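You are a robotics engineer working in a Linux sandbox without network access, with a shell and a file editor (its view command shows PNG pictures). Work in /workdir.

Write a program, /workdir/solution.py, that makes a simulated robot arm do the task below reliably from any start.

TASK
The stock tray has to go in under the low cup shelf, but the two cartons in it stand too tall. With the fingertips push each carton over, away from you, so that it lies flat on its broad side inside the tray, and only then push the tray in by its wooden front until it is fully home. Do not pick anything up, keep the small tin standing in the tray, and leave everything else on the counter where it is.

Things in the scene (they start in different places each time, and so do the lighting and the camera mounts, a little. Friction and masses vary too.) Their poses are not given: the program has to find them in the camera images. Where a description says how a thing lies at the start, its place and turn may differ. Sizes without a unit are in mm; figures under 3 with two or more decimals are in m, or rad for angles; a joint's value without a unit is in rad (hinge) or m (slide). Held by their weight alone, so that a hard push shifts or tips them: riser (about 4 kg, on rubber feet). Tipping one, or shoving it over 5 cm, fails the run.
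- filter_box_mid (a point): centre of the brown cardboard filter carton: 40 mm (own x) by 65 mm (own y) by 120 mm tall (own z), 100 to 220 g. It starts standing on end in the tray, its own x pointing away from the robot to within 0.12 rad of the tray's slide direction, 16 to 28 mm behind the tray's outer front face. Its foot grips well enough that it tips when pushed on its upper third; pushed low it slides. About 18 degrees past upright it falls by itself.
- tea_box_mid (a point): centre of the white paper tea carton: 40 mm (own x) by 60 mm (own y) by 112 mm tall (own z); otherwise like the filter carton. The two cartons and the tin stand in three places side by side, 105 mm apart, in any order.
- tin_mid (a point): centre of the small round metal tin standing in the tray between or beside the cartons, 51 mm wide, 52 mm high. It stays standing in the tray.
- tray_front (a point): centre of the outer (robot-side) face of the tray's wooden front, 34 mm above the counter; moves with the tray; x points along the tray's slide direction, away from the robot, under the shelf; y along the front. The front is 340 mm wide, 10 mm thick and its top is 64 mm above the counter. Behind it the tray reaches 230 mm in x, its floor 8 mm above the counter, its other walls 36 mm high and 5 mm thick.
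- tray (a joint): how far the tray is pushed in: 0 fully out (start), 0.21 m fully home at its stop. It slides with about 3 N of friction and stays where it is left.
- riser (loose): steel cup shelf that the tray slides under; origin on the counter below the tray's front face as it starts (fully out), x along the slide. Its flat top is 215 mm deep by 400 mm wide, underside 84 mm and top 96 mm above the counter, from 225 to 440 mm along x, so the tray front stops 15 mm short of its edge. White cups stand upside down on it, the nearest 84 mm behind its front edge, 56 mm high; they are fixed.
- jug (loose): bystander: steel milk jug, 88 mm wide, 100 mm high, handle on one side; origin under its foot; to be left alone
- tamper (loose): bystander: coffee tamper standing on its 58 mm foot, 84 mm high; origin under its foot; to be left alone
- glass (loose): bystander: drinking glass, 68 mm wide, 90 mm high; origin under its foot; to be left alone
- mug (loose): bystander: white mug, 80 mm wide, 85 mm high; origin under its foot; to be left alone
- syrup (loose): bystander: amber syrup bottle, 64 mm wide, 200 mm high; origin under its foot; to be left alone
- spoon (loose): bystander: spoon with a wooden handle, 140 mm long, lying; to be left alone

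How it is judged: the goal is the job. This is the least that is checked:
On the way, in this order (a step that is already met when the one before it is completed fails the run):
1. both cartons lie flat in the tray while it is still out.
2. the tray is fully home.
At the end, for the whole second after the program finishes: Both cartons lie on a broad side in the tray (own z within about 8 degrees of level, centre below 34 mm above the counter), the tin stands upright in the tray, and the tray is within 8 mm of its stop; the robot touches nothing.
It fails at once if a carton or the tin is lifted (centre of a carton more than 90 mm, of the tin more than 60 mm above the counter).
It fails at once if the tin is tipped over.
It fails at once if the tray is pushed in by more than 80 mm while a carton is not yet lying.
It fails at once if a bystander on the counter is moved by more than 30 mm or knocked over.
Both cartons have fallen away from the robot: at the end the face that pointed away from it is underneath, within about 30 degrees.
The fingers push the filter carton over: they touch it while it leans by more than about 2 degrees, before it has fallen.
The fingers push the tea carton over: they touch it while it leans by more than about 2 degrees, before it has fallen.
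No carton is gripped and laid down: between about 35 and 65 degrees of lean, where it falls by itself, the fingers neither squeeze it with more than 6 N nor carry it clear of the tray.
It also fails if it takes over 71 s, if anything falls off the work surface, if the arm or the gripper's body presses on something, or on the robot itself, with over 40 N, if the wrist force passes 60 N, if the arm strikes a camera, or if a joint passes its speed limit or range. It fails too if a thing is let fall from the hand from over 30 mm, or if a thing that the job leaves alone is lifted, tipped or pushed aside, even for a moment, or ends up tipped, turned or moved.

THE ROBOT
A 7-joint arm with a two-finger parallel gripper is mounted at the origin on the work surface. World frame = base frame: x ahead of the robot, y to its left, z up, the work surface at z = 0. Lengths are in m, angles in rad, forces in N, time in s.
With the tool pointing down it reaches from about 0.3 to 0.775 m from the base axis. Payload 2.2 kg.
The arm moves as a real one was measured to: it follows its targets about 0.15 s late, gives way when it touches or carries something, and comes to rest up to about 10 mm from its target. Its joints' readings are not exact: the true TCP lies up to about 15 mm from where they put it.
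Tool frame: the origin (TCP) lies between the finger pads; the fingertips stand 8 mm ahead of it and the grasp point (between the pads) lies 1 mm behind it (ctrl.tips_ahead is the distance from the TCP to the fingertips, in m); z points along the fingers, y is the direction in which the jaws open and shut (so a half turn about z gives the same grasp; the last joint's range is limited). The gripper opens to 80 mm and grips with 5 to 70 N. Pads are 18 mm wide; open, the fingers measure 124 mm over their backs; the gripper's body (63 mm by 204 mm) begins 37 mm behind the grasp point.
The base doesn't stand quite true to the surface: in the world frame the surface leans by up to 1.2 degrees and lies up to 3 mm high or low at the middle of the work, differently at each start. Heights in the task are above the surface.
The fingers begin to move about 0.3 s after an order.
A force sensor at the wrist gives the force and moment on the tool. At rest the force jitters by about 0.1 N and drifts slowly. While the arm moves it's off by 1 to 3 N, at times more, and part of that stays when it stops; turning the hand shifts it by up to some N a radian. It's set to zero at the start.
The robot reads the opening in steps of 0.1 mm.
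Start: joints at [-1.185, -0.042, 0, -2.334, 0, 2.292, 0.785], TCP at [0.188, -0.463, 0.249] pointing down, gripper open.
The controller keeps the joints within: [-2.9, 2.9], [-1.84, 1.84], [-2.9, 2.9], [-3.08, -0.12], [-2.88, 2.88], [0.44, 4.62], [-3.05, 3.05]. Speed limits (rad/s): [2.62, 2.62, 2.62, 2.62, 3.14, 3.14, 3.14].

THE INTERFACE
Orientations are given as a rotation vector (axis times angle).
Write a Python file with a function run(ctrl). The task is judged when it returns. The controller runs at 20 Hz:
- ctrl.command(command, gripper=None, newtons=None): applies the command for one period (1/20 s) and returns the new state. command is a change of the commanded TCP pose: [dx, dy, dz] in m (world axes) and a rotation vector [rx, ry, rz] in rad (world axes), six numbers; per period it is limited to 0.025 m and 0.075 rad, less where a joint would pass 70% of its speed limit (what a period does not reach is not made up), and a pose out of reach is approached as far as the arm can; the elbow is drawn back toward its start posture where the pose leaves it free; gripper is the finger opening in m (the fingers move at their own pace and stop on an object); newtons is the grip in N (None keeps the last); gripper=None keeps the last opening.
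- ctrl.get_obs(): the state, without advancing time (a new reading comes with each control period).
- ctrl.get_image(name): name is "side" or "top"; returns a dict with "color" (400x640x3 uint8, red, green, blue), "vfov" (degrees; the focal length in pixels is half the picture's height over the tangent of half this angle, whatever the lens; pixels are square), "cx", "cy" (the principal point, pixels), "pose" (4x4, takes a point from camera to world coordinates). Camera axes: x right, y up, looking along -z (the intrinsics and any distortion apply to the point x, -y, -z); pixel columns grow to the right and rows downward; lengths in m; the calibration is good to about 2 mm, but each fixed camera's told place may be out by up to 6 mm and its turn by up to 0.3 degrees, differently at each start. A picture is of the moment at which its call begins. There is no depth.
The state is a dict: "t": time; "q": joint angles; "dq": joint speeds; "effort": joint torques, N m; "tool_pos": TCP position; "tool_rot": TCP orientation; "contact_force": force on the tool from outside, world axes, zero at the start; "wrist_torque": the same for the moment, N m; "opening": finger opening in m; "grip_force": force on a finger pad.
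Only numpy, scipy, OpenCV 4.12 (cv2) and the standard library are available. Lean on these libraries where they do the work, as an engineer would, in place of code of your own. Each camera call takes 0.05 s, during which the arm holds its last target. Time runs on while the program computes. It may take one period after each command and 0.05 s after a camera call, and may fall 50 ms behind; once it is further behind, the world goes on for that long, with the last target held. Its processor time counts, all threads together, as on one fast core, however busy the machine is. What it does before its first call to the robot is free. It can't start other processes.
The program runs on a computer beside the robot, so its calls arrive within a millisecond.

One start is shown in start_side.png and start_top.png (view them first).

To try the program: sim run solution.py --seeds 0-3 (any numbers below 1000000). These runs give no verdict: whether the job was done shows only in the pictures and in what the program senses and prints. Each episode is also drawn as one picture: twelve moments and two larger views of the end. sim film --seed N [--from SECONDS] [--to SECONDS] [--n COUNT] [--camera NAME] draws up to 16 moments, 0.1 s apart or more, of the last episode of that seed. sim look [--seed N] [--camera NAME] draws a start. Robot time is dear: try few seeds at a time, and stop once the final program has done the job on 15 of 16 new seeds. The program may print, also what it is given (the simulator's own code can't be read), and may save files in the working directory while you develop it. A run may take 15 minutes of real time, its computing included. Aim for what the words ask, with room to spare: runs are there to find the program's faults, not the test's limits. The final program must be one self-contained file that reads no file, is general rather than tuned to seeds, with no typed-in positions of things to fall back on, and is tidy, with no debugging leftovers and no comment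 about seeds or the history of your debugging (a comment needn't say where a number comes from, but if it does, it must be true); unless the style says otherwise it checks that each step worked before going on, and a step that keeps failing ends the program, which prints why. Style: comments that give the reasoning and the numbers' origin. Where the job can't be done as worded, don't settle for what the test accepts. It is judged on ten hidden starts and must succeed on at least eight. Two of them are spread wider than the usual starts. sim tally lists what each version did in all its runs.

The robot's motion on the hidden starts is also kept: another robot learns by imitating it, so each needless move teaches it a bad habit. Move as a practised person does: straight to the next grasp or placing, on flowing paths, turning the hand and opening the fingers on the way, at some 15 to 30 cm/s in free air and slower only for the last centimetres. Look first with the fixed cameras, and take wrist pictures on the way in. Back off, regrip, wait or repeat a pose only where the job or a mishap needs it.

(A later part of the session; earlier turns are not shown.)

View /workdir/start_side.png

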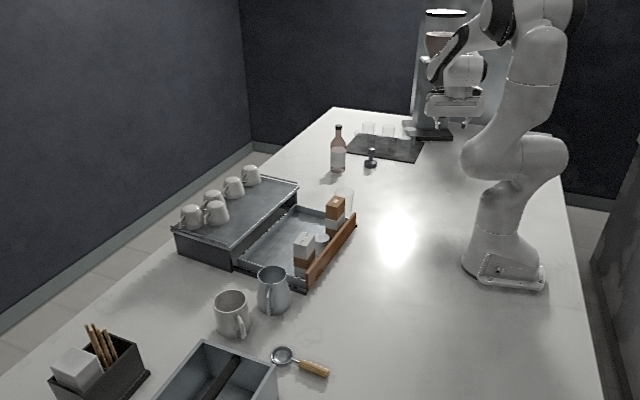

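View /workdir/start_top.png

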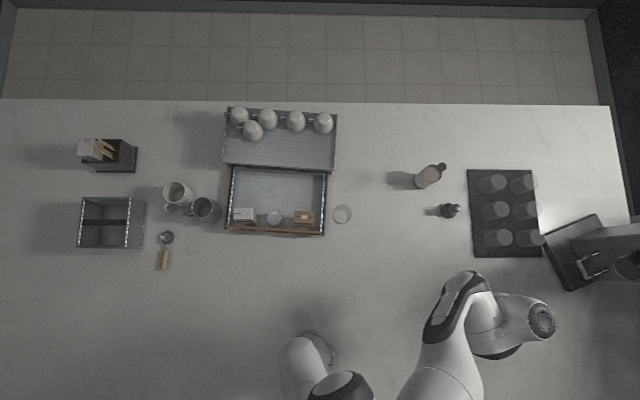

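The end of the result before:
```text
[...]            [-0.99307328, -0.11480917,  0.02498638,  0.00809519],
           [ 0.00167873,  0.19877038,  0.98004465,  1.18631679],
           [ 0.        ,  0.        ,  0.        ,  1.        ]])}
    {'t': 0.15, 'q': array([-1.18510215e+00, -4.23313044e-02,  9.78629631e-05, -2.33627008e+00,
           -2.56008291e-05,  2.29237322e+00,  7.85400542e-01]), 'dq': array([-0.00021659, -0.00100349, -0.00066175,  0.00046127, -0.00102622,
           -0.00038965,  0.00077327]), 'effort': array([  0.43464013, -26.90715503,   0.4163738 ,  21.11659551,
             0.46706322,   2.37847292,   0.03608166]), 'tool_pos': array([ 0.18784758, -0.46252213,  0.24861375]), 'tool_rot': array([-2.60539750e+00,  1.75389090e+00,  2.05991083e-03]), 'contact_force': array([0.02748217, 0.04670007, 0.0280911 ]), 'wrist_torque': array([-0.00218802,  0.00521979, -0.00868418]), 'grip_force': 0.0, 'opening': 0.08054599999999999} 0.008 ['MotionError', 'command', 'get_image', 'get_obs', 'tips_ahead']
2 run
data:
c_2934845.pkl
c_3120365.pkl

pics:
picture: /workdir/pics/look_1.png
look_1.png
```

```bash
cd /workdir; sed -i '/for n in ("side","top"):$/,$d' cap.py; cat cap.py; sim run cap.py --seeds 2-13 > cap.log; python3 - <<'E'
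import re,os
t=open('cap.log').read()
for s,k in re.findall(r'seed (\d+): ran.*?printed:\s+(\d+)',t,re.S): os.rename(f'data/c_{k}.pkl',f'data/s{s}.pkl')
os.rename('data/c_2934845.pkl','data/s0.pkl');os.rename('data/c_3120365.pkl','data/s1.pkl')
E
ls data
cat > view.py <<'E'
import pickle,numpy as np,cv2,sys
def proj(c,P):
    T=c['pose'];p=(np.asarray(P)-T[:3,3])@T[:3,:3];f=200/np.tan(np.radians(c['vfov'])/2)
    return np.stack([c['cx']+f*p[...,0]/-p[...,2],c['cy']-f*p[...,1]/-p[...,2]],-1)
if __name__=='__main__':
  for n in('top','side'):
    ims=[]
    for s in range(14):
        d=pickle.load(open(f'data/s{s}.pkl','rb'));c=d[n]
        u,v=proj(c,[.58,.05,.04]).astype(int)
        im=cv2.getRectSubPix(c['color'],(240,200),(float(u),float(v)))
        im=cv2.resize(im,None,fx=2,fy=2,interpolation=cv2.INTER_CUBIC);cv2.putText(im,str(s),(5,20),0,.7,(255,0,0),2);ims.append(im)
    ims+=[ims[0]*0]*2
    cv2.imwrite(f'pics/m_{n}.png',np.vstack([np.hstack(ims[i:i+4]) for i in range(0,16,4)])[...,::-1])
E
python3 view.py
```

View /workdir/pics/m_top.png

View /workdir/pics/m_side.png

```text
import numpy as np, pickle, time, os
def run(ctrl):
    d={n:ctrl.get_image(n) for n in ("side","top")}
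    d['top2']=ctrl.get_image('top')
    d['obs']=ctrl.get_obs()
    k=len(os.listdir('data'))
    pickle.dump(d,open('data/c_%d.pkl'%int(abs(d['top']['pose'][0,3])*1e7),'wb'))
    print(int(abs(d['top']['pose'][0,3])*1e7))
s0.pkl
s1.pkl
s10.pkl
s11.pkl
s12.pkl
s13.pkl
s2.pkl
s3.pkl
s4.pkl
s5.pkl
s6.pkl
s7.pkl
s8.pkl
s9.pkl
```

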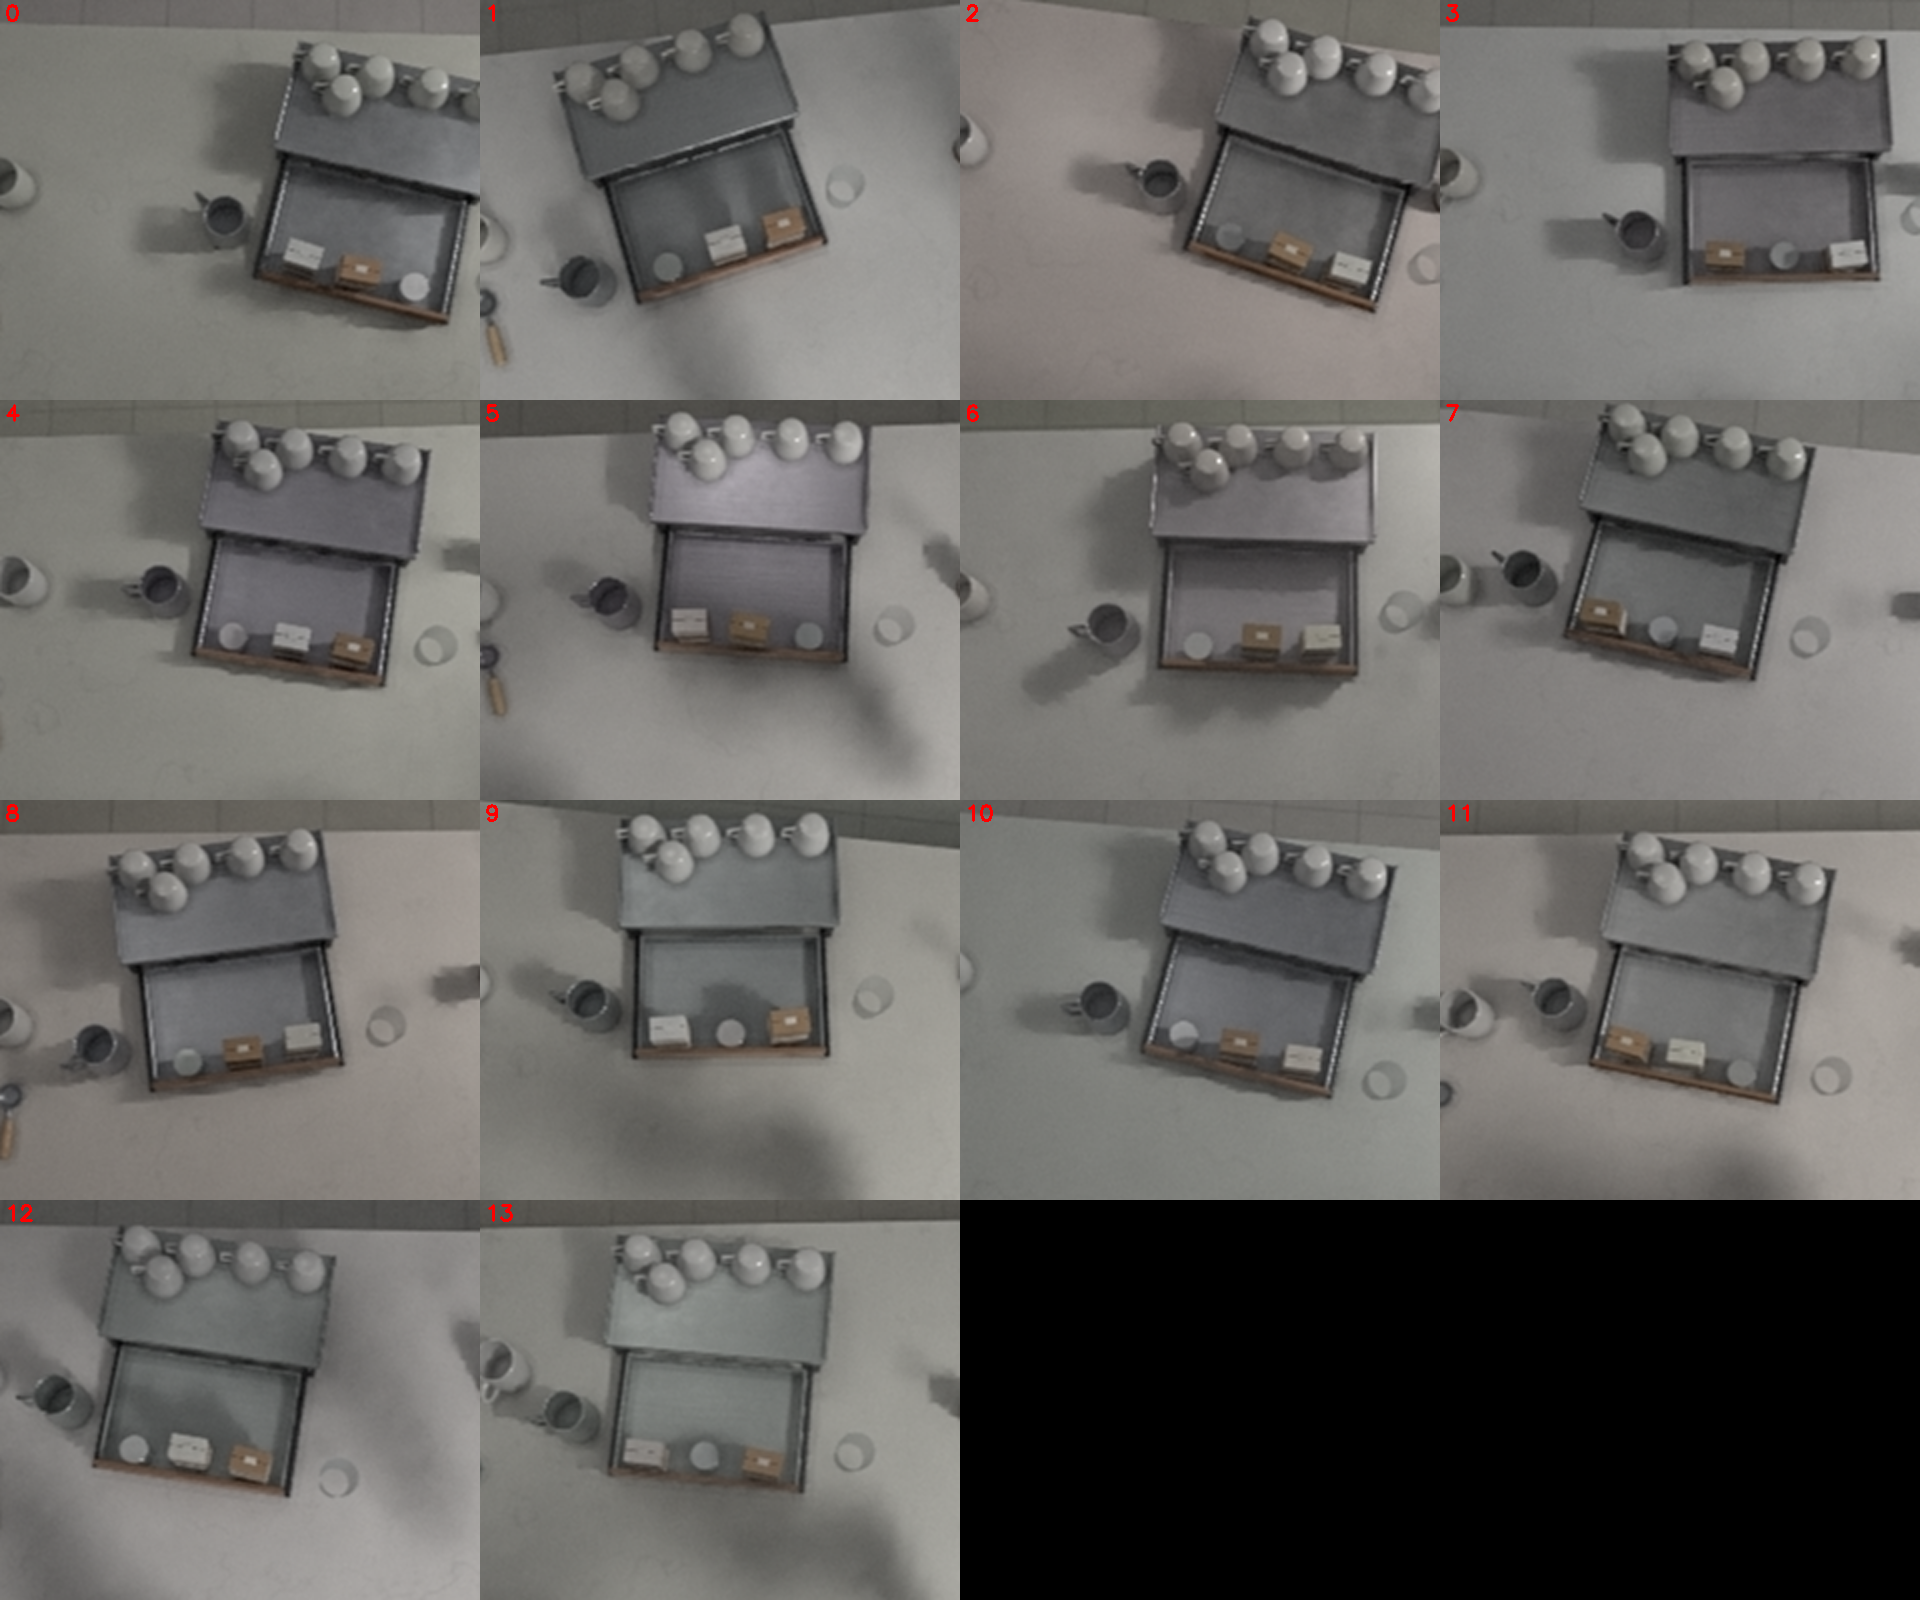

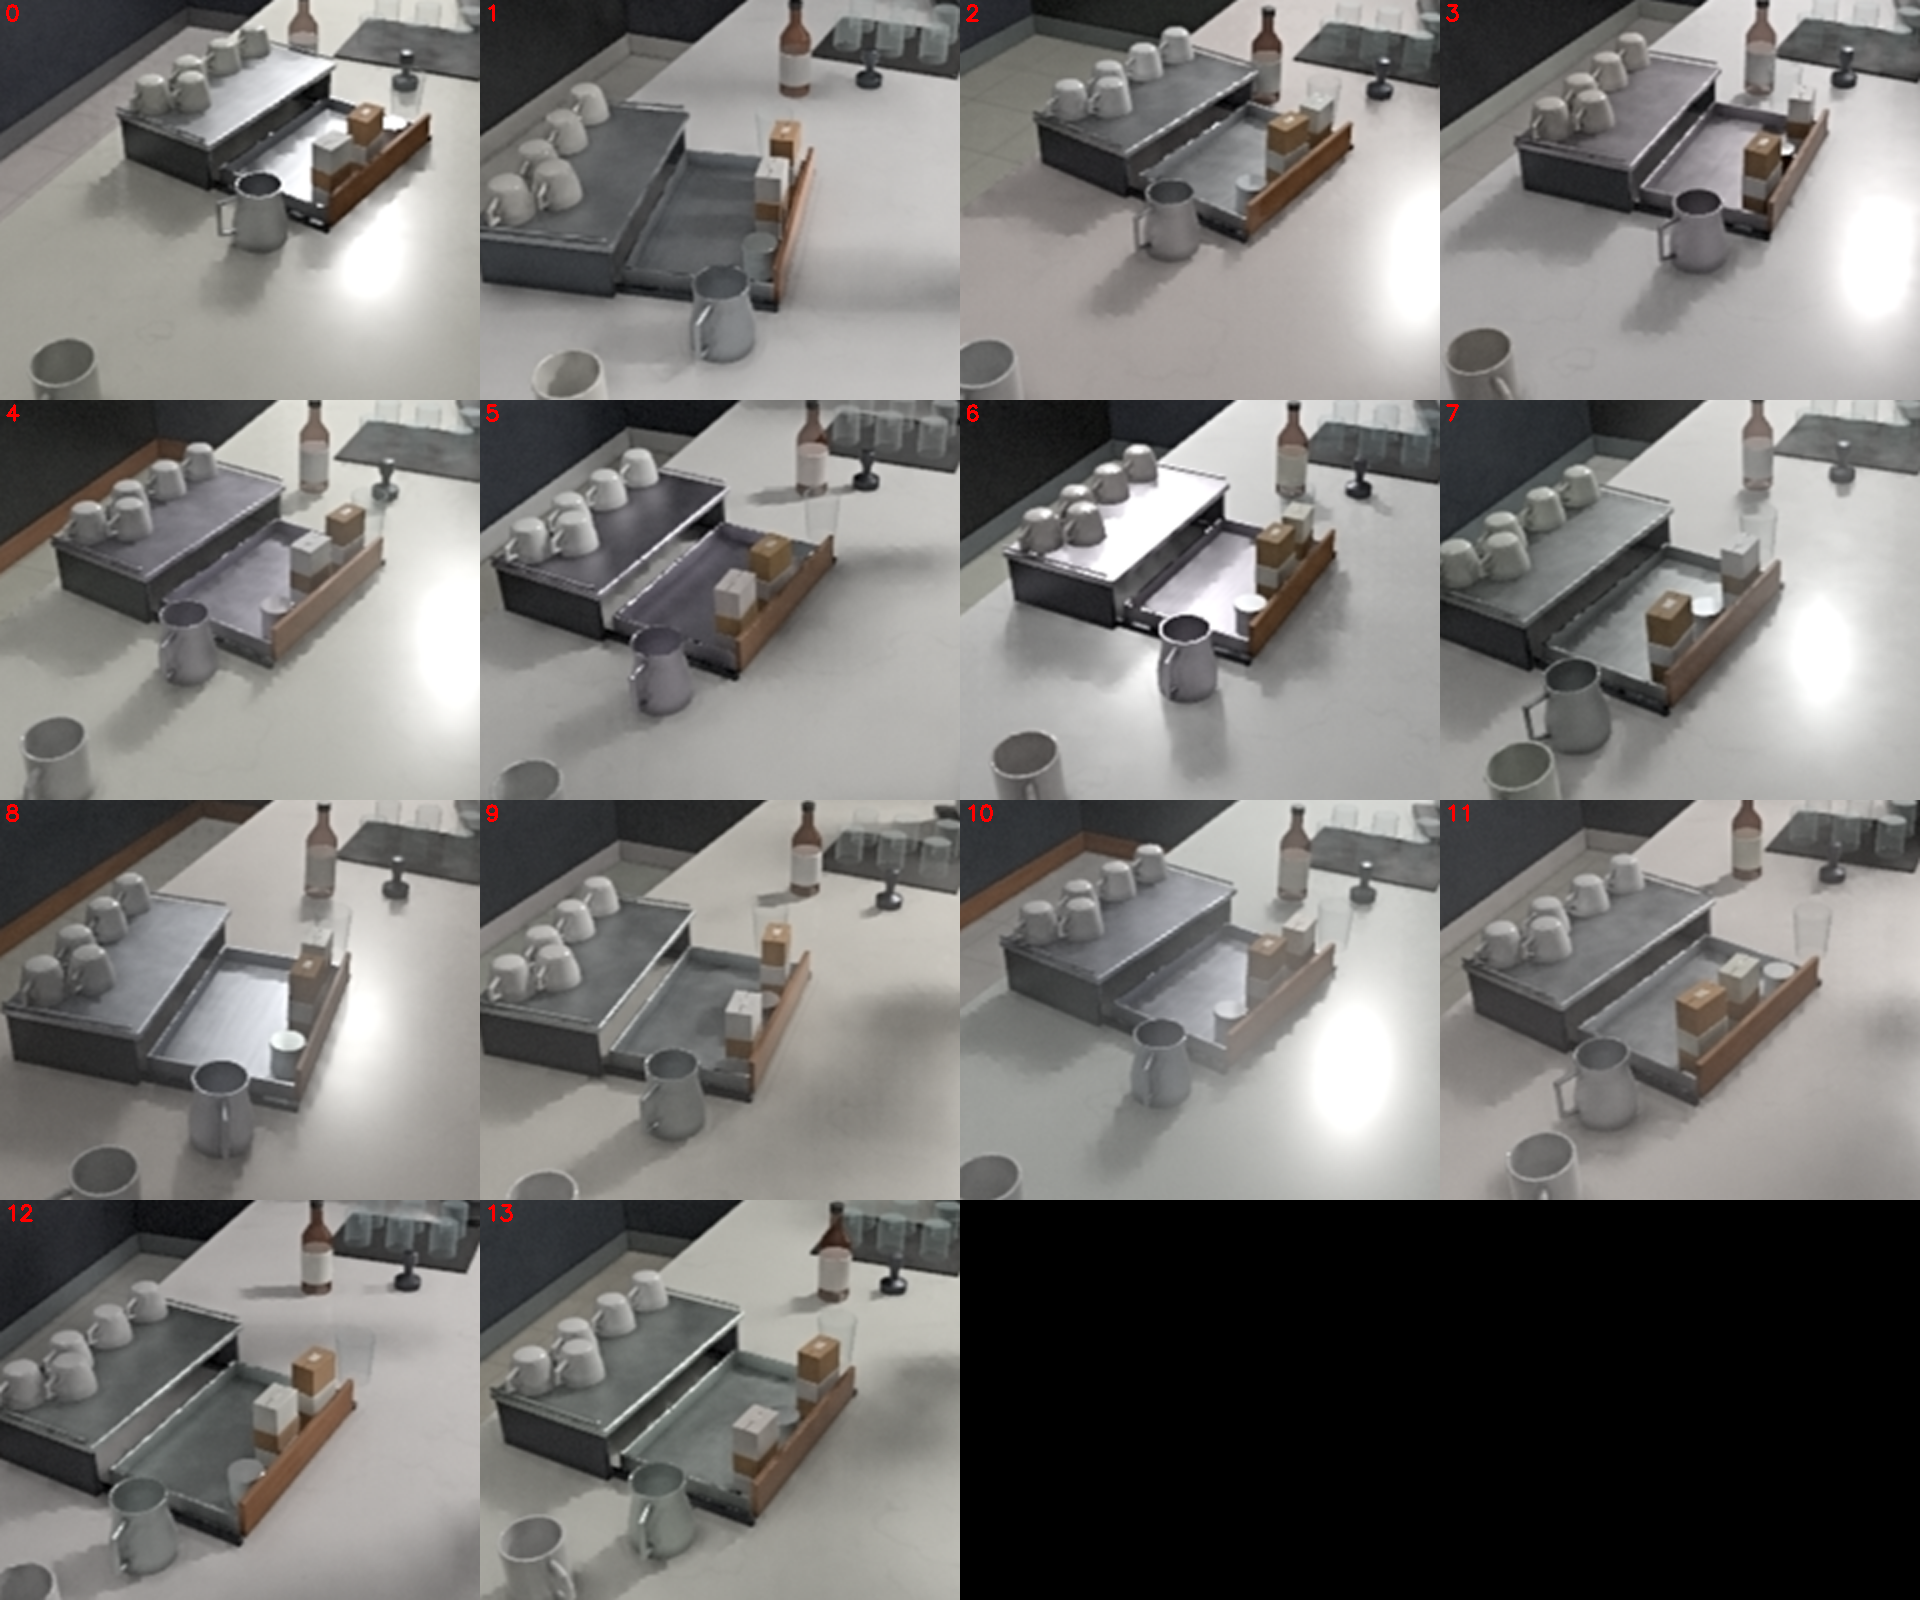

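```bash
cd /workdir; cat > v2.py <<'E'
from view import *
rows=[]
for s in (1,6,10,13):
    d=pickle.load(open(f'data/s{s}.pkl','rb'));r=[]
    for n in('top','side'):
        c=d[n];im=c['color'].astype(np.float32)
        o=cv2.GaussianBlur((im[...,0]-im[...,2])/(im.sum(2)+30),(0,0),.5)
        u,v=proj(c,[.53,0.0,.05]).astype(int)
        cr=cv2.getRectSubPix(c['color'],(160,120),(float(u),float(v)))
        oc=cv2.getRectSubPix(o,(160,120),(float(u),float(v)))
        r+=[cv2.resize(cr,None,fx=3,fy=3,interpolation=cv2.INTER_NEAREST),cv2.cvtColor(cv2.resize(np.clip(oc*800+40,0,255).astype(np.uint8),None,fx=3,fy=3,interpolation=0),cv2.COLOR_GRAY2RGB)]
    rows.append(np.hstack(r))
cv2.imwrite('pics/a.png',np.vstack(rows)[...,::-1])
d=pickle.load(open(f'data/s0.pkl','rb'));print(np.std(d['top']['color'].astype(float)-d['top2']['color'])/1.41)
E
python3 v2.py; ls -R run | head
```

View /workdir/pics/a.png

```text
2.183744889554798
ls: cannot access 'run': No such file or directory
```

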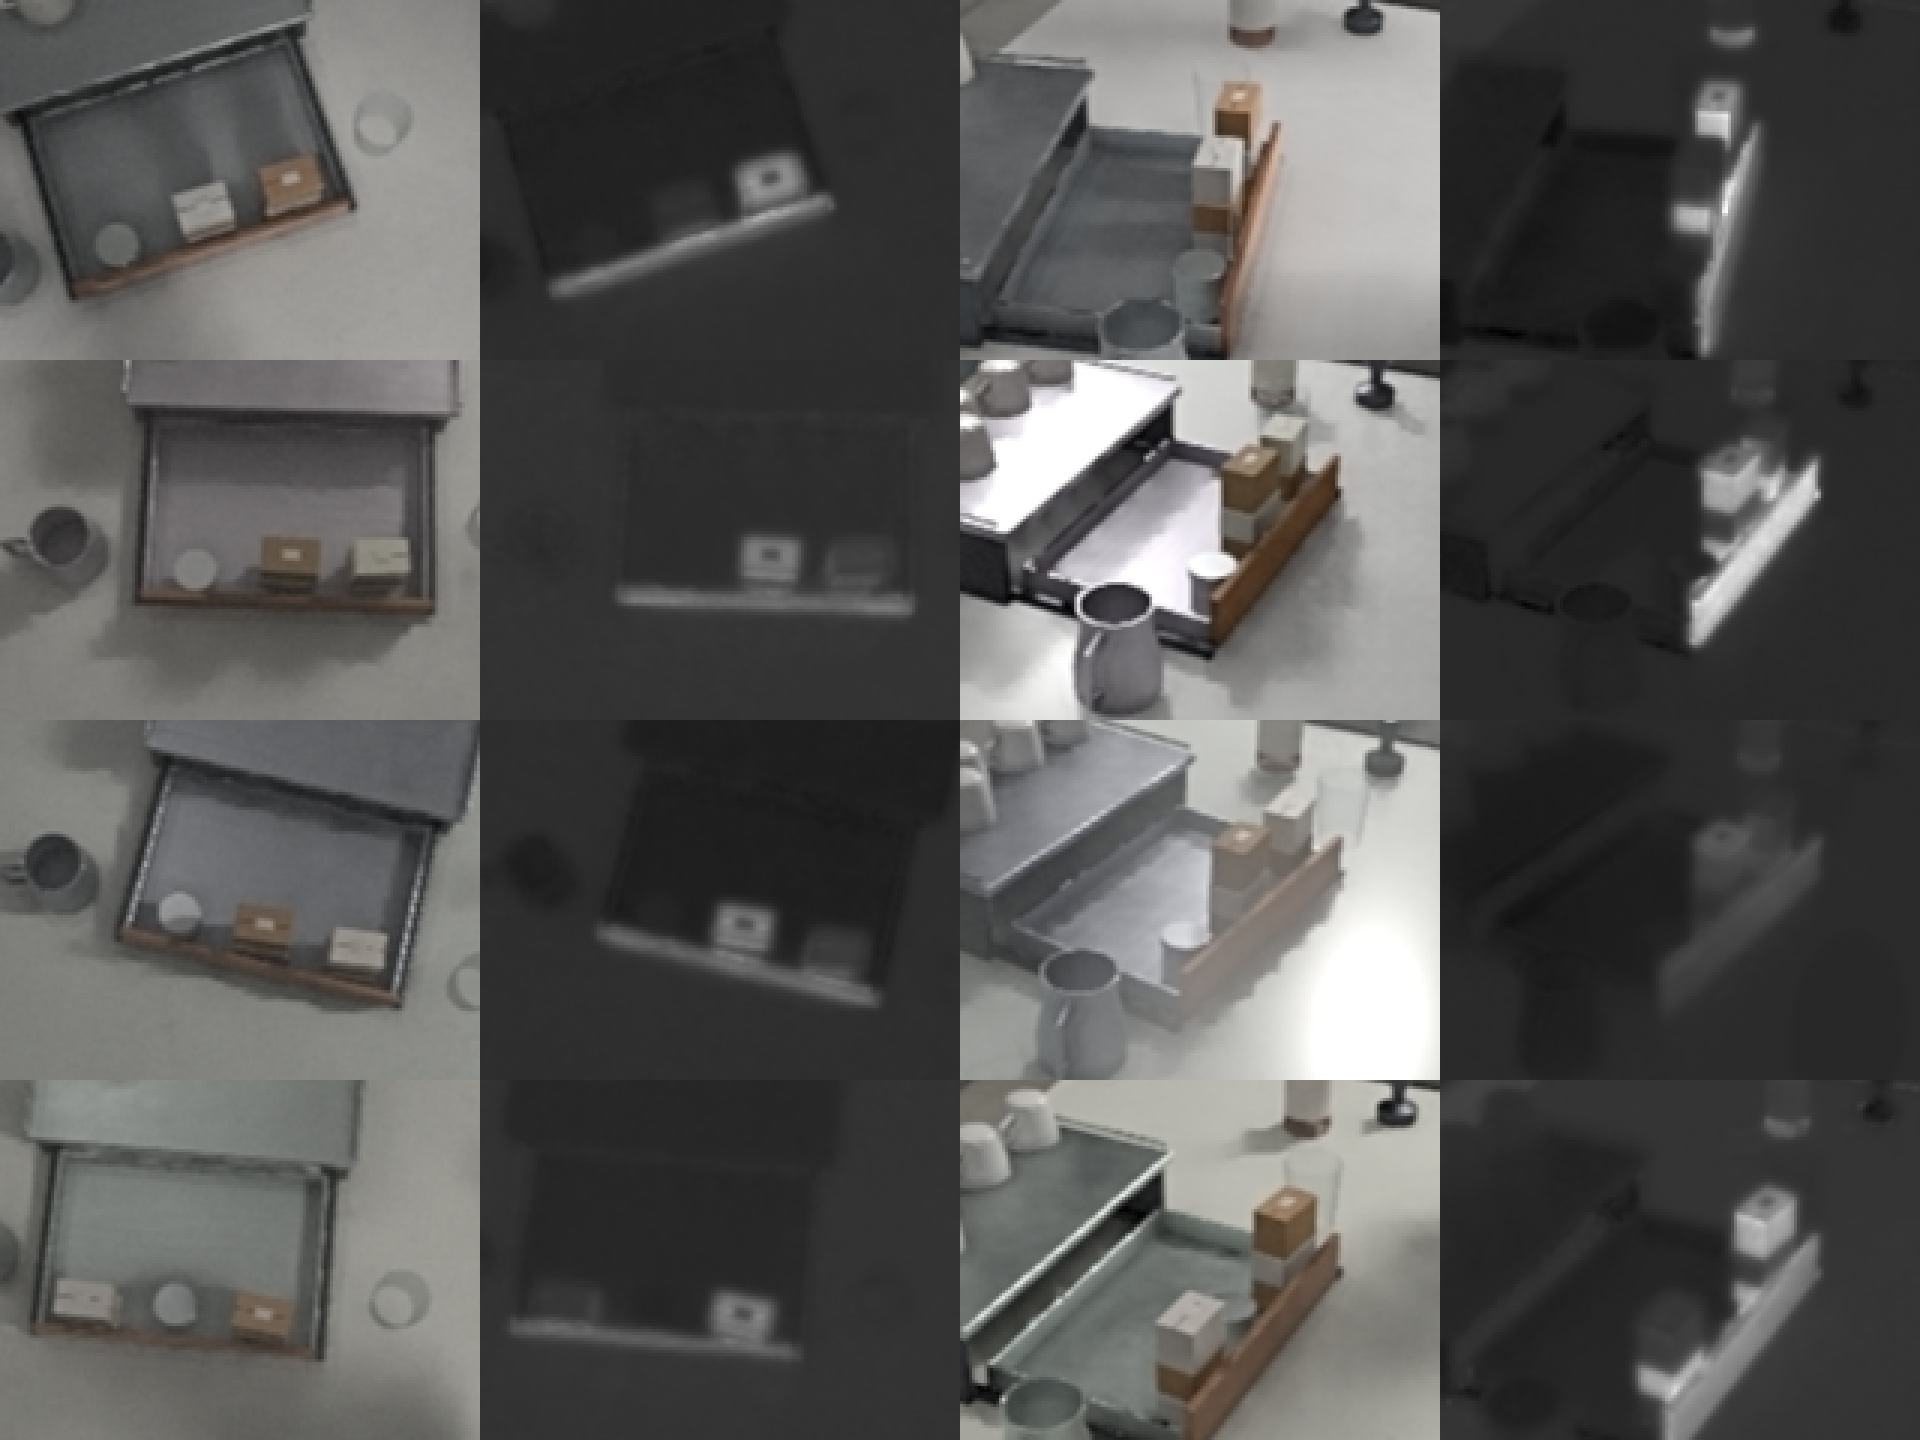

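```bash
cd /workdir; cat > per.py <<'E'
import numpy as np, cv2, pickle, time
from scipy.spatial.transform import Rotation as Rot
class Frame:
    def __init__(s,xy,yaw):
        s.origin=np.array([xy[0],xy[1],0.]);s.yaw=yaw;s.R=Rot.from_euler('z',yaw).as_matrix()
    def world(s,p): return np.asarray(p)@s.R.T+s.origin
class View:
    def __init__(s,im,shift=(0,0)):
        s.rgb=im['color'].astype(np.float32);s.pose=im['pose']
        s.f=s.rgb.shape[0]/2/np.tan(np.radians(im['vfov'])/2);s.c=np.array([im['cx'],im['cy']])+shift
        s.warm=(s.rgb[...,0]-s.rgb[...,2])/(s.rgb.sum(2)+30);s.warm-=np.median(s.warm[::4,::4])
    def project(s,P):
        p=(P-s.pose[:3,3])@s.pose[:3,:3]
        return s.c+s.f*p[...,:2]*[1,-1]/-p[...,2:]
    def plan(s,img,fr,xr,yr,z,step):
        nx,ny=round((xr[1]-xr[0])/step),round((yr[1]-yr[0])/step)
        g=np.float32([[0,0],[ny,0],[ny,nx],[0,nx]])
        P=np.c_[xr[0]+g[:,1]*step,yr[0]+g[:,0]*step,np.full(4,z)]
        H=cv2.getPerspectiveTransform(g,s.project(fr.world(P)).astype(np.float32))
        return cv2.warpPerspective(img,H,(ny+1,nx+1),flags=cv2.INTER_LINEAR|cv2.WARP_INVERSE_MAP,borderMode=cv2.BORDER_REPLICATE)
def bar(view,centre,yaws,rx,ry,step):
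    hx,hy=.028,.200
    x,y=np.meshgrid(np.linspace(-hx,hx,round(2*hx/step)+1),np.linspace(-hy,hy,round(2*hy/step)+1),indexing='ij')
    t=np.clip((.009-abs(x))/.008+.5,0,1)*np.clip((.17-abs(y))/.008+.5,0,1)
    m=((x<.010)|(abs(y)>.15)).astype(np.float32)
    t=((t-(t*m).sum()/m.sum())*m).astype(np.float32);t/=t[t>0].sum()
    best=(-9,)
    w=np.clip(view.warm,0,.10)
    for yaw in yaws:
        fr=Frame(centre,yaw)
        r=cv2.matchTemplate(view.plan(w,fr,(-rx-hx,rx+hx),(-ry-hy,ry+hy),.034,step),t,cv2.TM_CCORR)
        _,v,_,(j,i)=cv2.minMaxLoc(r)
        if v>best[0]:best=(v,fr.world([i*step-rx,j*step-ry,0]),yaw)
    return best
def find_tray(top):
    v,c,yaw=bar(top,(.5,0),np.arange(-.7,.71,.05),.28,.4,.004)
    v,c,yaw=bar(top,c,yaw+np.arange(-.04,.041,.005),.008,.016,.001)
    return Frame(Frame(c,yaw).world([-.005,0,0]),yaw),v
if __name__=='__main__':
    rows=[]
    for s in range(14):
        d=pickle.load(open(f'data/s{s}.pkl','rb'));t0=time.process_time()
        top=View(d['top']);side=View(d['side']);fr,v=find_tray(top)
        print(s,fr.origin.round(3),round(fr.yaw,3),round(v,3),time.process_time()-t0)
        r=[top.plan(top.rgb,fr,(-.03,.09),(-.2,.2),.064,.001),top.plan(top.rgb,fr,(-.03,.09),(-.2,.2),.124,.001),side.plan(side.rgb,fr,(-.03,.09),(-.2,.2),.124,.001),side.plan(side.rgb,fr,(-.03,.09),(-.2,.2),.064,.001)]
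        for k,im in enumerate(r):
            if k in(0,3):cv2.rectangle(im,(30,30),(370,40),(0,255,0),1)
            else:
                for y in(-105,0,105):cv2.circle(im,(200+y,72),2,(0,255,0),-1)
        rows.append(np.hstack(r))
    cv2.imwrite('pics/a.png',np.vstack(rows)[...,::-1].clip(0,255).astype(np.uint8))
E
python3 per.py
```

View /workdir/pics/a.png

```text
0 [ 0.4   -0.158  0.   ] -0.225 0.079 0.15074116199999998
1 [0.454 0.039 0.   ] 0.21 0.07 0.05142067000000006
2 [ 0.454 -0.111  0.   ] -0.185 0.082 0.050381189000000104
3 [ 0.437 -0.145  0.   ] 0.035 0.06 0.048830655999999806
4 [ 0.452 -0.032  0.   ] -0.175 0.058 0.04978318799999992
5 [0.478 0.002 0.   ] -0.115 0.059 0.048609056000000095
6 [ 0.45  -0.056  0.   ] -0.055 0.059 0.049383667000000075
7 [0.476 0.085 0.   ] -0.12 0.058 0.050058448000000144
8 [0.44  0.044 0.   ] 0.13 0.052 0.04903692600000009
9 [0.484 0.015 0.   ] 0.125 0.062 0.049246997000000015
10 [ 0.451 -0.025  0.   ] -0.15 0.057 0.04857402600000005
11 [0.424 0.05  0.   ] -0.205 0.077 0.04859018599999998
12 [0.437 0.143 0.   ] -0.135 0.073 0.048767935999999956
13 [0.431 0.087 0.   ] -0.105 0.045 0.04862852699999998
```

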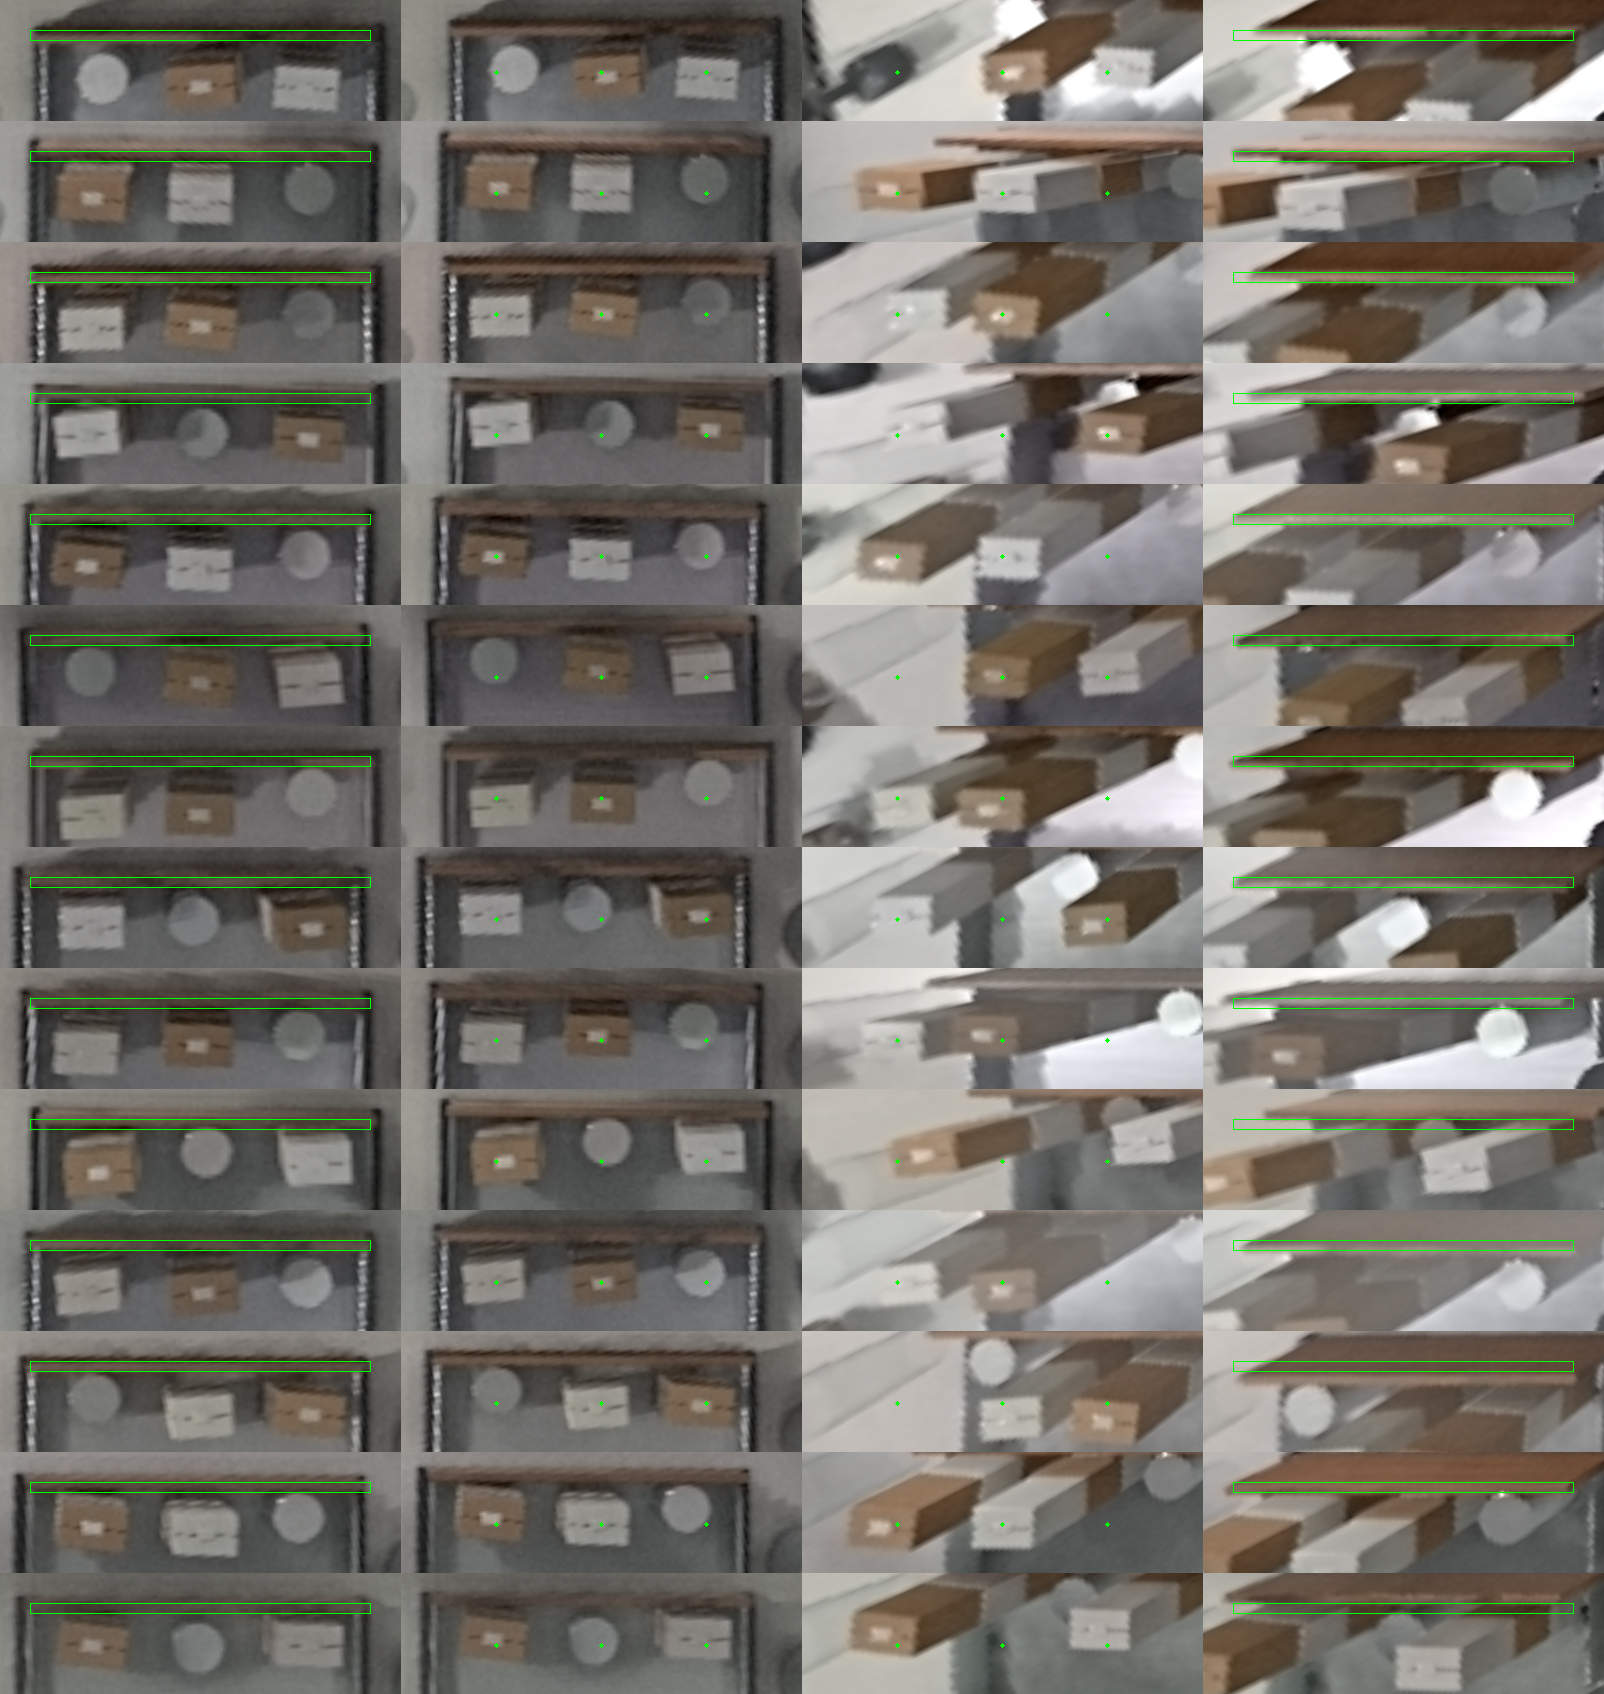

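```bash
cd /workdir; cat > per2.py <<'E'
from per import *
ST=.002
def edges(img,k):
    g=cv2.GaussianBlur(img,(0,0),.8)
    gx,gy=cv2.Sobel(g,-1,1,0)/8,cv2.Sobel(g,-1,0,1)/8
    a,b,m=gx*gx-gy*gy,2*gx*gy,gx*gx+gy*gy
    if img.ndim==3:a,b,m=a.mean(2),b.mean(2),m.mean(2)
    return np.dstack([a,b])/(m+k*k)[...,None]
def tmpl(w,yaw):
    x,y=np.meshgrid(np.arange(-16,17)*ST,np.arange(-20,21)*ST,indexing='ij')
    if w is None:d=np.hypot(x,y)-.0255
    else:
        u,v=x*np.cos(yaw)+y*np.sin(yaw),-x*np.sin(yaw)+y*np.cos(yaw)
        d=np.maximum(abs(u)-.02,abs(v)-w/2)
    e=edges(np.clip(.5-d/ST,0,1).astype(np.float32),.5)
    return e/np.linalg.norm(e,axis=2).sum()
def fit(view,fr,y0,z,w,rx=.016,ry=.016):
    e=edges(view.plan(view.rgb,fr,(.042-rx-.032,.042+rx+.032),(y0-ry-.04,y0+ry+.04),z,ST),2.)
    best=(-9,)
    for yaw in ([0] if w is None else np.arange(-.12,.121,.06)):
        _,v,_,(j,i)=cv2.minMaxLoc(cv2.matchTemplate(e,tmpl(w,yaw),cv2.TM_CCORR))
        if v>best[0]:best=(v,.042-rx+i*ST,y0-ry+j*ST,yaw)
    return best
if __name__=='__main__':
  np.set_printoptions(precision=3,suppress=True,linewidth=200)
  for s in range(14):
    d=pickle.load(open(f'data/s{s}.pkl','rb'))
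    top=View(d['top']);side=View(d['side']);fr,v=find_tray(top);t0=time.process_time()
    print(s)
    for y in(-.105,0,.105):
        w=top.plan(top.warm,fr,(.03,.054),(y-.022,y+.022),.128,ST).mean()
        print('  warm %.3f'%w,'filt',np.array(fit(top,fr,y,.128,.065)),'tea',np.array(fit(top,fr,y,.12,.06)),'tin',np.array(fit(top,fr,y,.06,None)),'side tea %.2f'%fit(side,fr,y,.12,.06,.02,.03)[0])
E
python3 per2.py
cat > kin.py <<'E'
import numpy as np
from scipy.spatial.transform import Rotation as Rot
from scipy.optimize import least_squares
DH=[(0,.333,0),(0,0,-np.pi/2),(0,.316,np.pi/2),(.0825,0,np.pi/2),(-.0825,.384,-np.pi/2),(0,0,np.pi/2),(.088,0,np.pi/2)]
def fk(q):
    T=np.eye(4);P=[]
    for (a,d,al),t in zip(DH,q):
        ca,sa,c,s=np.cos(al),np.sin(al),np.cos(t),np.sin(t)
        T=T@np.array([[c,-s,0,a],[s*ca,c*ca,-sa,-d*sa],[s*sa,c*sa,ca,d*ca],[0,0,0,1]]);P.append(T[:3,3])
    E=np.eye(4);E[:3,:3]=Rot.from_euler('z',-np.pi/4).as_matrix();E[2,3]=.107+.1034
    return T@E,np.array(P)
if __name__=='__main__':
    np.set_printoptions(precision=2,suppress=True)
    q0=np.array([-1.185,-.042,0,-2.334,0,2.292,.785]);print(fk(q0)[0].round(3))
    for x,y,yaw in[(.33,0,0),(.365,0,0),(.365,0,.3),(.42,0,0),(.365,-.16,.3),(.72,.15,.2),(.74,.2,.2)]:
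      for t in(15,22,30):
        R=(Rot.from_euler('z',yaw)*Rot.from_euler('y',-np.radians(t))*Rot.from_euler('x',np.pi))
        def f(q):
            T,_=fk(q);return np.r_[T[:3,3]-[x,y,.043],(Rot.from_matrix(T[:3,:3])*R.inv()).as_rotvec(),q[2]*1e-2]
        q=least_squares(f,np.r_[0,q0[1:]]).x;print(x,y,yaw,t,q,fk(q)[1][4])
E
python3 kin.py
```

```text
0
  warm -0.019 filt [ 0.358  0.04  -0.097  0.12 ] tea [ 0.326  0.04  -0.095  0.12 ] tin [ 0.912  0.05  -0.099  0.   ] side tea 0.46
  warm 0.082 filt [0.592 0.046 0.004 0.06 ] tea [0.557 0.048 0.006 0.06 ] tin [ 0.365  0.058 -0.014  0.   ] side tea 0.77
  warm -0.010 filt [ 0.856  0.048  0.105 -0.06 ] tea [ 0.93   0.048  0.105 -0.06 ] tin [0.414 0.056 0.097 0.   ] side tea 0.76
1
  warm 0.091 filt [ 0.611  0.036 -0.103 -0.06 ] tea [ 0.6    0.036 -0.103 -0.06 ] tin [ 0.425  0.044 -0.121  0.   ] side tea 0.78
  warm 0.004 filt [ 0.767  0.038  0.    -0.06 ] tea [0.866 0.038 0.    0.   ] tin [0.424 0.048 0.01  0.   ] side tea 0.76
  warm -0.011 filt [0.353 0.028 0.113 0.06 ] tea [0.325 0.028 0.113 0.06 ] tin [0.871 0.038 0.109 0.   ] side tea 0.40
2
  warm -0.011 filt [ 0.846  0.042 -0.101  0.   ] tea [ 0.932  0.044 -0.103  0.06 ] tin [ 0.44   0.056 -0.119  0.   ] side tea 0.56
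  warm 0.077 filt [ 0.681  0.042  0.002 -0.12 ] tea [ 0.606  0.042  0.002 -0.12 ] tin [0.374 0.056 0.012 0.   ] side tea 0.73
  warm -0.024 filt [0.393 0.026 0.121 0.12 ] tea [0.346 0.03  0.121 0.06 ] tin [0.683 0.042 0.109 0.   ] side tea 0.20
3
  warm 0.000 filt [ 0.844  0.03  -0.099  0.12 ] tea [ 0.947  0.032 -0.103  0.12 ] tin [ 0.437  0.038 -0.099  0.   ] side tea 0.47
  warm -0.006 filt [0.227 0.028 0.016 0.12 ] tea [0.267 0.028 0.016 0.12 ] tin [0.763 0.04  0.002 0.   ] side tea 0.57
  warm 0.077 filt [ 0.701  0.036  0.109 -0.06 ] tea [ 0.585  0.038  0.109 -0.06 ] tin [0.391 0.048 0.121 0.   ] side tea 0.75
4
  warm 0.071 filt [ 0.703  0.042 -0.107 -0.06 ] tea [ 0.632  0.042 -0.109 -0.12 ] tin [ 0.363  0.05  -0.101  0.   ] side tea 0.77
  warm -0.012 filt [ 0.832  0.044 -0.002 -0.06 ] tea [ 0.905  0.046 -0.002 -0.06 ] tin [ 0.415  0.054 -0.01   0.   ] side tea 0.85
  warm -0.018 filt [0.472 0.026 0.113 0.12 ] tea [0.417 0.026 0.117 0.06 ] tin [0.828 0.04  0.105 0.   ] side tea 0.16
5
  warm -0.018 filt [ 0.4    0.026 -0.119  0.   ] tea [ 0.39   0.028 -0.115  0.12 ] tin [ 0.852  0.038 -0.111  0.   ] side tea 0.17
  warm 0.084 filt [ 0.494  0.036 -0.004 -0.12 ] tea [ 0.454  0.038 -0.006 -0.12 ] tin [ 0.312  0.048 -0.014  0.   ] side tea 0.75
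  warm 0.006 filt [0.78  0.036 0.101 0.06 ] tea [0.889 0.038 0.101 0.12 ] tin [0.407 0.048 0.101 0.   ] side tea 0.83
6
  warm 0.016 filt [ 0.794  0.048 -0.101  0.06 ] tea [ 0.883  0.05  -0.101  0.06 ] tin [ 0.477  0.058 -0.119  0.   ] side tea 0.80
  warm 0.074 filt [ 0.783  0.046  0.002 -0.06 ] tea [ 0.738  0.048  0.002 -0.06 ] tin [ 0.418  0.058 -0.012  0.   ] side tea 0.74
  warm -0.009 filt [ 0.35   0.03   0.119 -0.12 ] tea [0.329 0.03  0.099 0.12 ] tin [0.786 0.038 0.111 0.   ] side tea 0.34
7
  warm -0.007 filt [ 0.858  0.036 -0.111  0.   ] tea [ 0.931  0.038 -0.111  0.   ] tin [ 0.469  0.05  -0.119  0.   ] side tea 0.47
  warm -0.015 filt [ 0.26   0.03  -0.004 -0.12 ] tea [ 0.282  0.03  -0.006 -0.12 ] tin [ 0.854  0.044 -0.006  0.   ] side tea 0.23
  warm 0.071 filt [0.717 0.038 0.097 0.12 ] tea [0.665 0.04  0.099 0.06 ] tin [0.462 0.052 0.099 0.   ] side tea 0.84
8
  warm -0.006 filt [ 0.832  0.044 -0.111  0.   ] tea [ 0.9    0.046 -0.111 -0.06 ] tin [ 0.437  0.054 -0.105  0.   ] side tea 0.52
  warm 0.075 filt [ 0.715  0.038 -0.004  0.   ] tea [ 0.691  0.038 -0.004  0.   ] tin [ 0.384  0.05  -0.016  0.   ] side tea 0.51
  warm -0.029 filt [0.305 0.028 0.111 0.   ] tea [ 0.314  0.032  0.101 -0.12 ] tin [0.743 0.038 0.099 0.   ] side tea 0.34
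9
  warm 0.078 filt [ 0.64   0.04  -0.097  0.12 ] tea [ 0.633  0.042 -0.097  0.06 ] tin [ 0.458  0.054 -0.115  0.   ] side tea 0.76
  warm -0.014 filt [ 0.346  0.026  0.016 -0.12 ] tea [ 0.415  0.026  0.012 -0.12 ] tin [0.92  0.034 0.006 0.   ] side tea 0.59
  warm -0.009 filt [0.882 0.032 0.111 0.06 ] tea [0.899 0.034 0.111 0.06 ] tin [0.427 0.042 0.103 0.   ] side tea 0.79
10
  warm 0.015 filt [ 0.864  0.04  -0.109  0.06 ] tea [ 0.943  0.042 -0.109  0.06 ] tin [ 0.474  0.05  -0.105  0.   ] side tea 0.67
  warm 0.079 filt [0.695 0.042 0.002 0.12 ] tea [0.649 0.044 0.004 0.12 ] tin [0.402 0.05  0.014 0.   ] side tea 0.64
  warm -0.014 filt [ 0.347  0.034  0.113 -0.12 ] tea [0.337 0.048 0.093 0.12 ] tin [0.823 0.044 0.107 0.   ] side tea 0.25
11
  warm -0.016 filt [ 0.419  0.028 -0.095  0.12 ] tea [ 0.426  0.028 -0.097  0.12 ] tin [ 0.709  0.038 -0.107  0.   ] side tea 0.22
  warm 0.004 filt [ 0.882  0.046 -0.004  0.06 ] tea [ 0.899  0.046 -0.004  0.06 ] tin [0.417 0.054 0.008 0.   ] side tea 0.91
  warm 0.085 filt [ 0.64   0.044  0.097 -0.06 ] tea [ 0.576  0.046  0.101 -0.06 ] tin [0.369 0.054 0.097 0.   ] side tea 0.62
12
  warm 0.082 filt [ 0.56   0.026 -0.113 -0.06 ] tea [ 0.526  0.026 -0.109 -0.06 ] tin [ 0.417  0.04  -0.121  0.   ] side tea 0.61
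  warm 0.003 filt [ 0.871  0.04  -0.006  0.   ] tea [ 0.872  0.042 -0.004  0.   ] tin [ 0.499  0.048 -0.012  0.   ] side tea 0.75
  warm -0.012 filt [0.427 0.026 0.099 0.06 ] tea [0.433 0.026 0.095 0.06 ] tin [0.896 0.036 0.099 0.   ] side tea 0.17
13
  warm 0.070 filt [ 0.711  0.036 -0.109 -0.12 ] tea [ 0.656  0.036 -0.109 -0.12 ] tin [ 0.357  0.042 -0.121  0.   ] side tea 0.83
  warm -0.017 filt [ 0.388  0.038 -0.016  0.06 ] tea [ 0.429  0.04  -0.016  0.06 ] tin [ 0.86   0.044 -0.002  0.   ] side tea 0.31
  warm 0.001 filt [0.867 0.034 0.097 0.   ] tea [0.806 0.036 0.099 0.   ] tin [0.396 0.042 0.121 0.   ] side tea 0.92
[[ 0.38 -0.93 -0.    0.19]
 [-0.93 -0.38  0.   -0.46]
 [-0.    0.   -1.    0.25]
 [ 0.    0.    0.    1.  ]]
0.33 0 0 15 [-0.    0.27  0.   -3.01 -0.    3.55  0.79] [ 0.19 -0.    0.22]
0.33 0 0 22 [-0.    0.37 -0.   -3.04  0.    3.79  0.79] [ 0.17 -0.    0.21]
0.33 0 0 30 [-0.    0.52  0.   -3.04 -0.    4.08  0.79] [ 0.15 -0.    0.18]
0.365 0 0 15 [-0.    0.29 -0.   -2.92 -0.    3.47  0.79] [ 0.23 -0.    0.22]
0.365 0 0 22 [ 0.    0.37  0.   -2.95  0.    3.7   0.79] [0.2  0.   0.21]
0.365 0 0 30 [ 0.    0.49  0.   -2.96  0.    3.98  0.79] [0.18 0.   0.18]
0.365 0 0.3 15 [-0.15  0.29 -0.   -2.9  -0.38  3.45  0.71] [ 0.23 -0.03  0.22]
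0.365 0 0.3 22 [-0.17  0.37  0.   -2.93 -0.34  3.67  0.64] [ 0.21 -0.04  0.21]
0.365 0 0.3 30 [-0.2   0.49  0.   -2.94 -0.34  3.93  0.59] [ 0.19 -0.04  0.18]
0.42 0 0 15 [ 0.    0.34  0.   -2.76  0.    3.36  0.79] [0.28 0.   0.22]
0.42 0 0 22 [-0.    0.39 -0.   -2.8   0.    3.58  0.79] [ 0.26 -0.    0.21]
0.42 0 0 30 [ 0.    0.49  0.   -2.82  0.    3.83  0.79] [0.24 0.   0.18]
0.365 -0.16 0.3 15 [-0.27  0.29 -0.   -2.61  1.5   3.   -1.26] [ 0.33 -0.09  0.26]
0.365 -0.16 0.3 22 [-0.79  0.43  0.   -2.67 -1.17  3.51  0.88] [ 0.21 -0.22  0.21]
0.365 -0.16 0.3 30 [-0.82  0.5  -0.   -2.72 -1.01  3.7   0.66] [ 0.19 -0.2   0.18]
0.72 0.15 0.2 15 [ 0.21  0.87 -0.   -1.61 -0.    2.74  0.79] [0.58 0.12 0.22]
0.72 0.15 0.2 22 [ 0.2   0.86  0.   -1.7  -0.01  2.93  0.8 ] [0.56 0.12 0.21]
0.72 0.15 0.2 30 [ 0.2   0.86 -0.   -1.76 -0.05  3.15  0.84] [0.54 0.11 0.18]
0.74 0.2 0.2 15 [ 0.26  0.95 -0.   -1.44 -0.04  2.65  0.88] [0.61 0.16 0.22]
0.74 0.2 0.2 22 [ 0.26  0.93 -0.   -1.54 -0.08  2.85  0.92] [0.59 0.16 0.21]
0.74 0.2 0.2 30 [ 0.24  0.93 -0.   -1.61 -0.26  3.07  1.08] [0.57 0.14 0.18]
```

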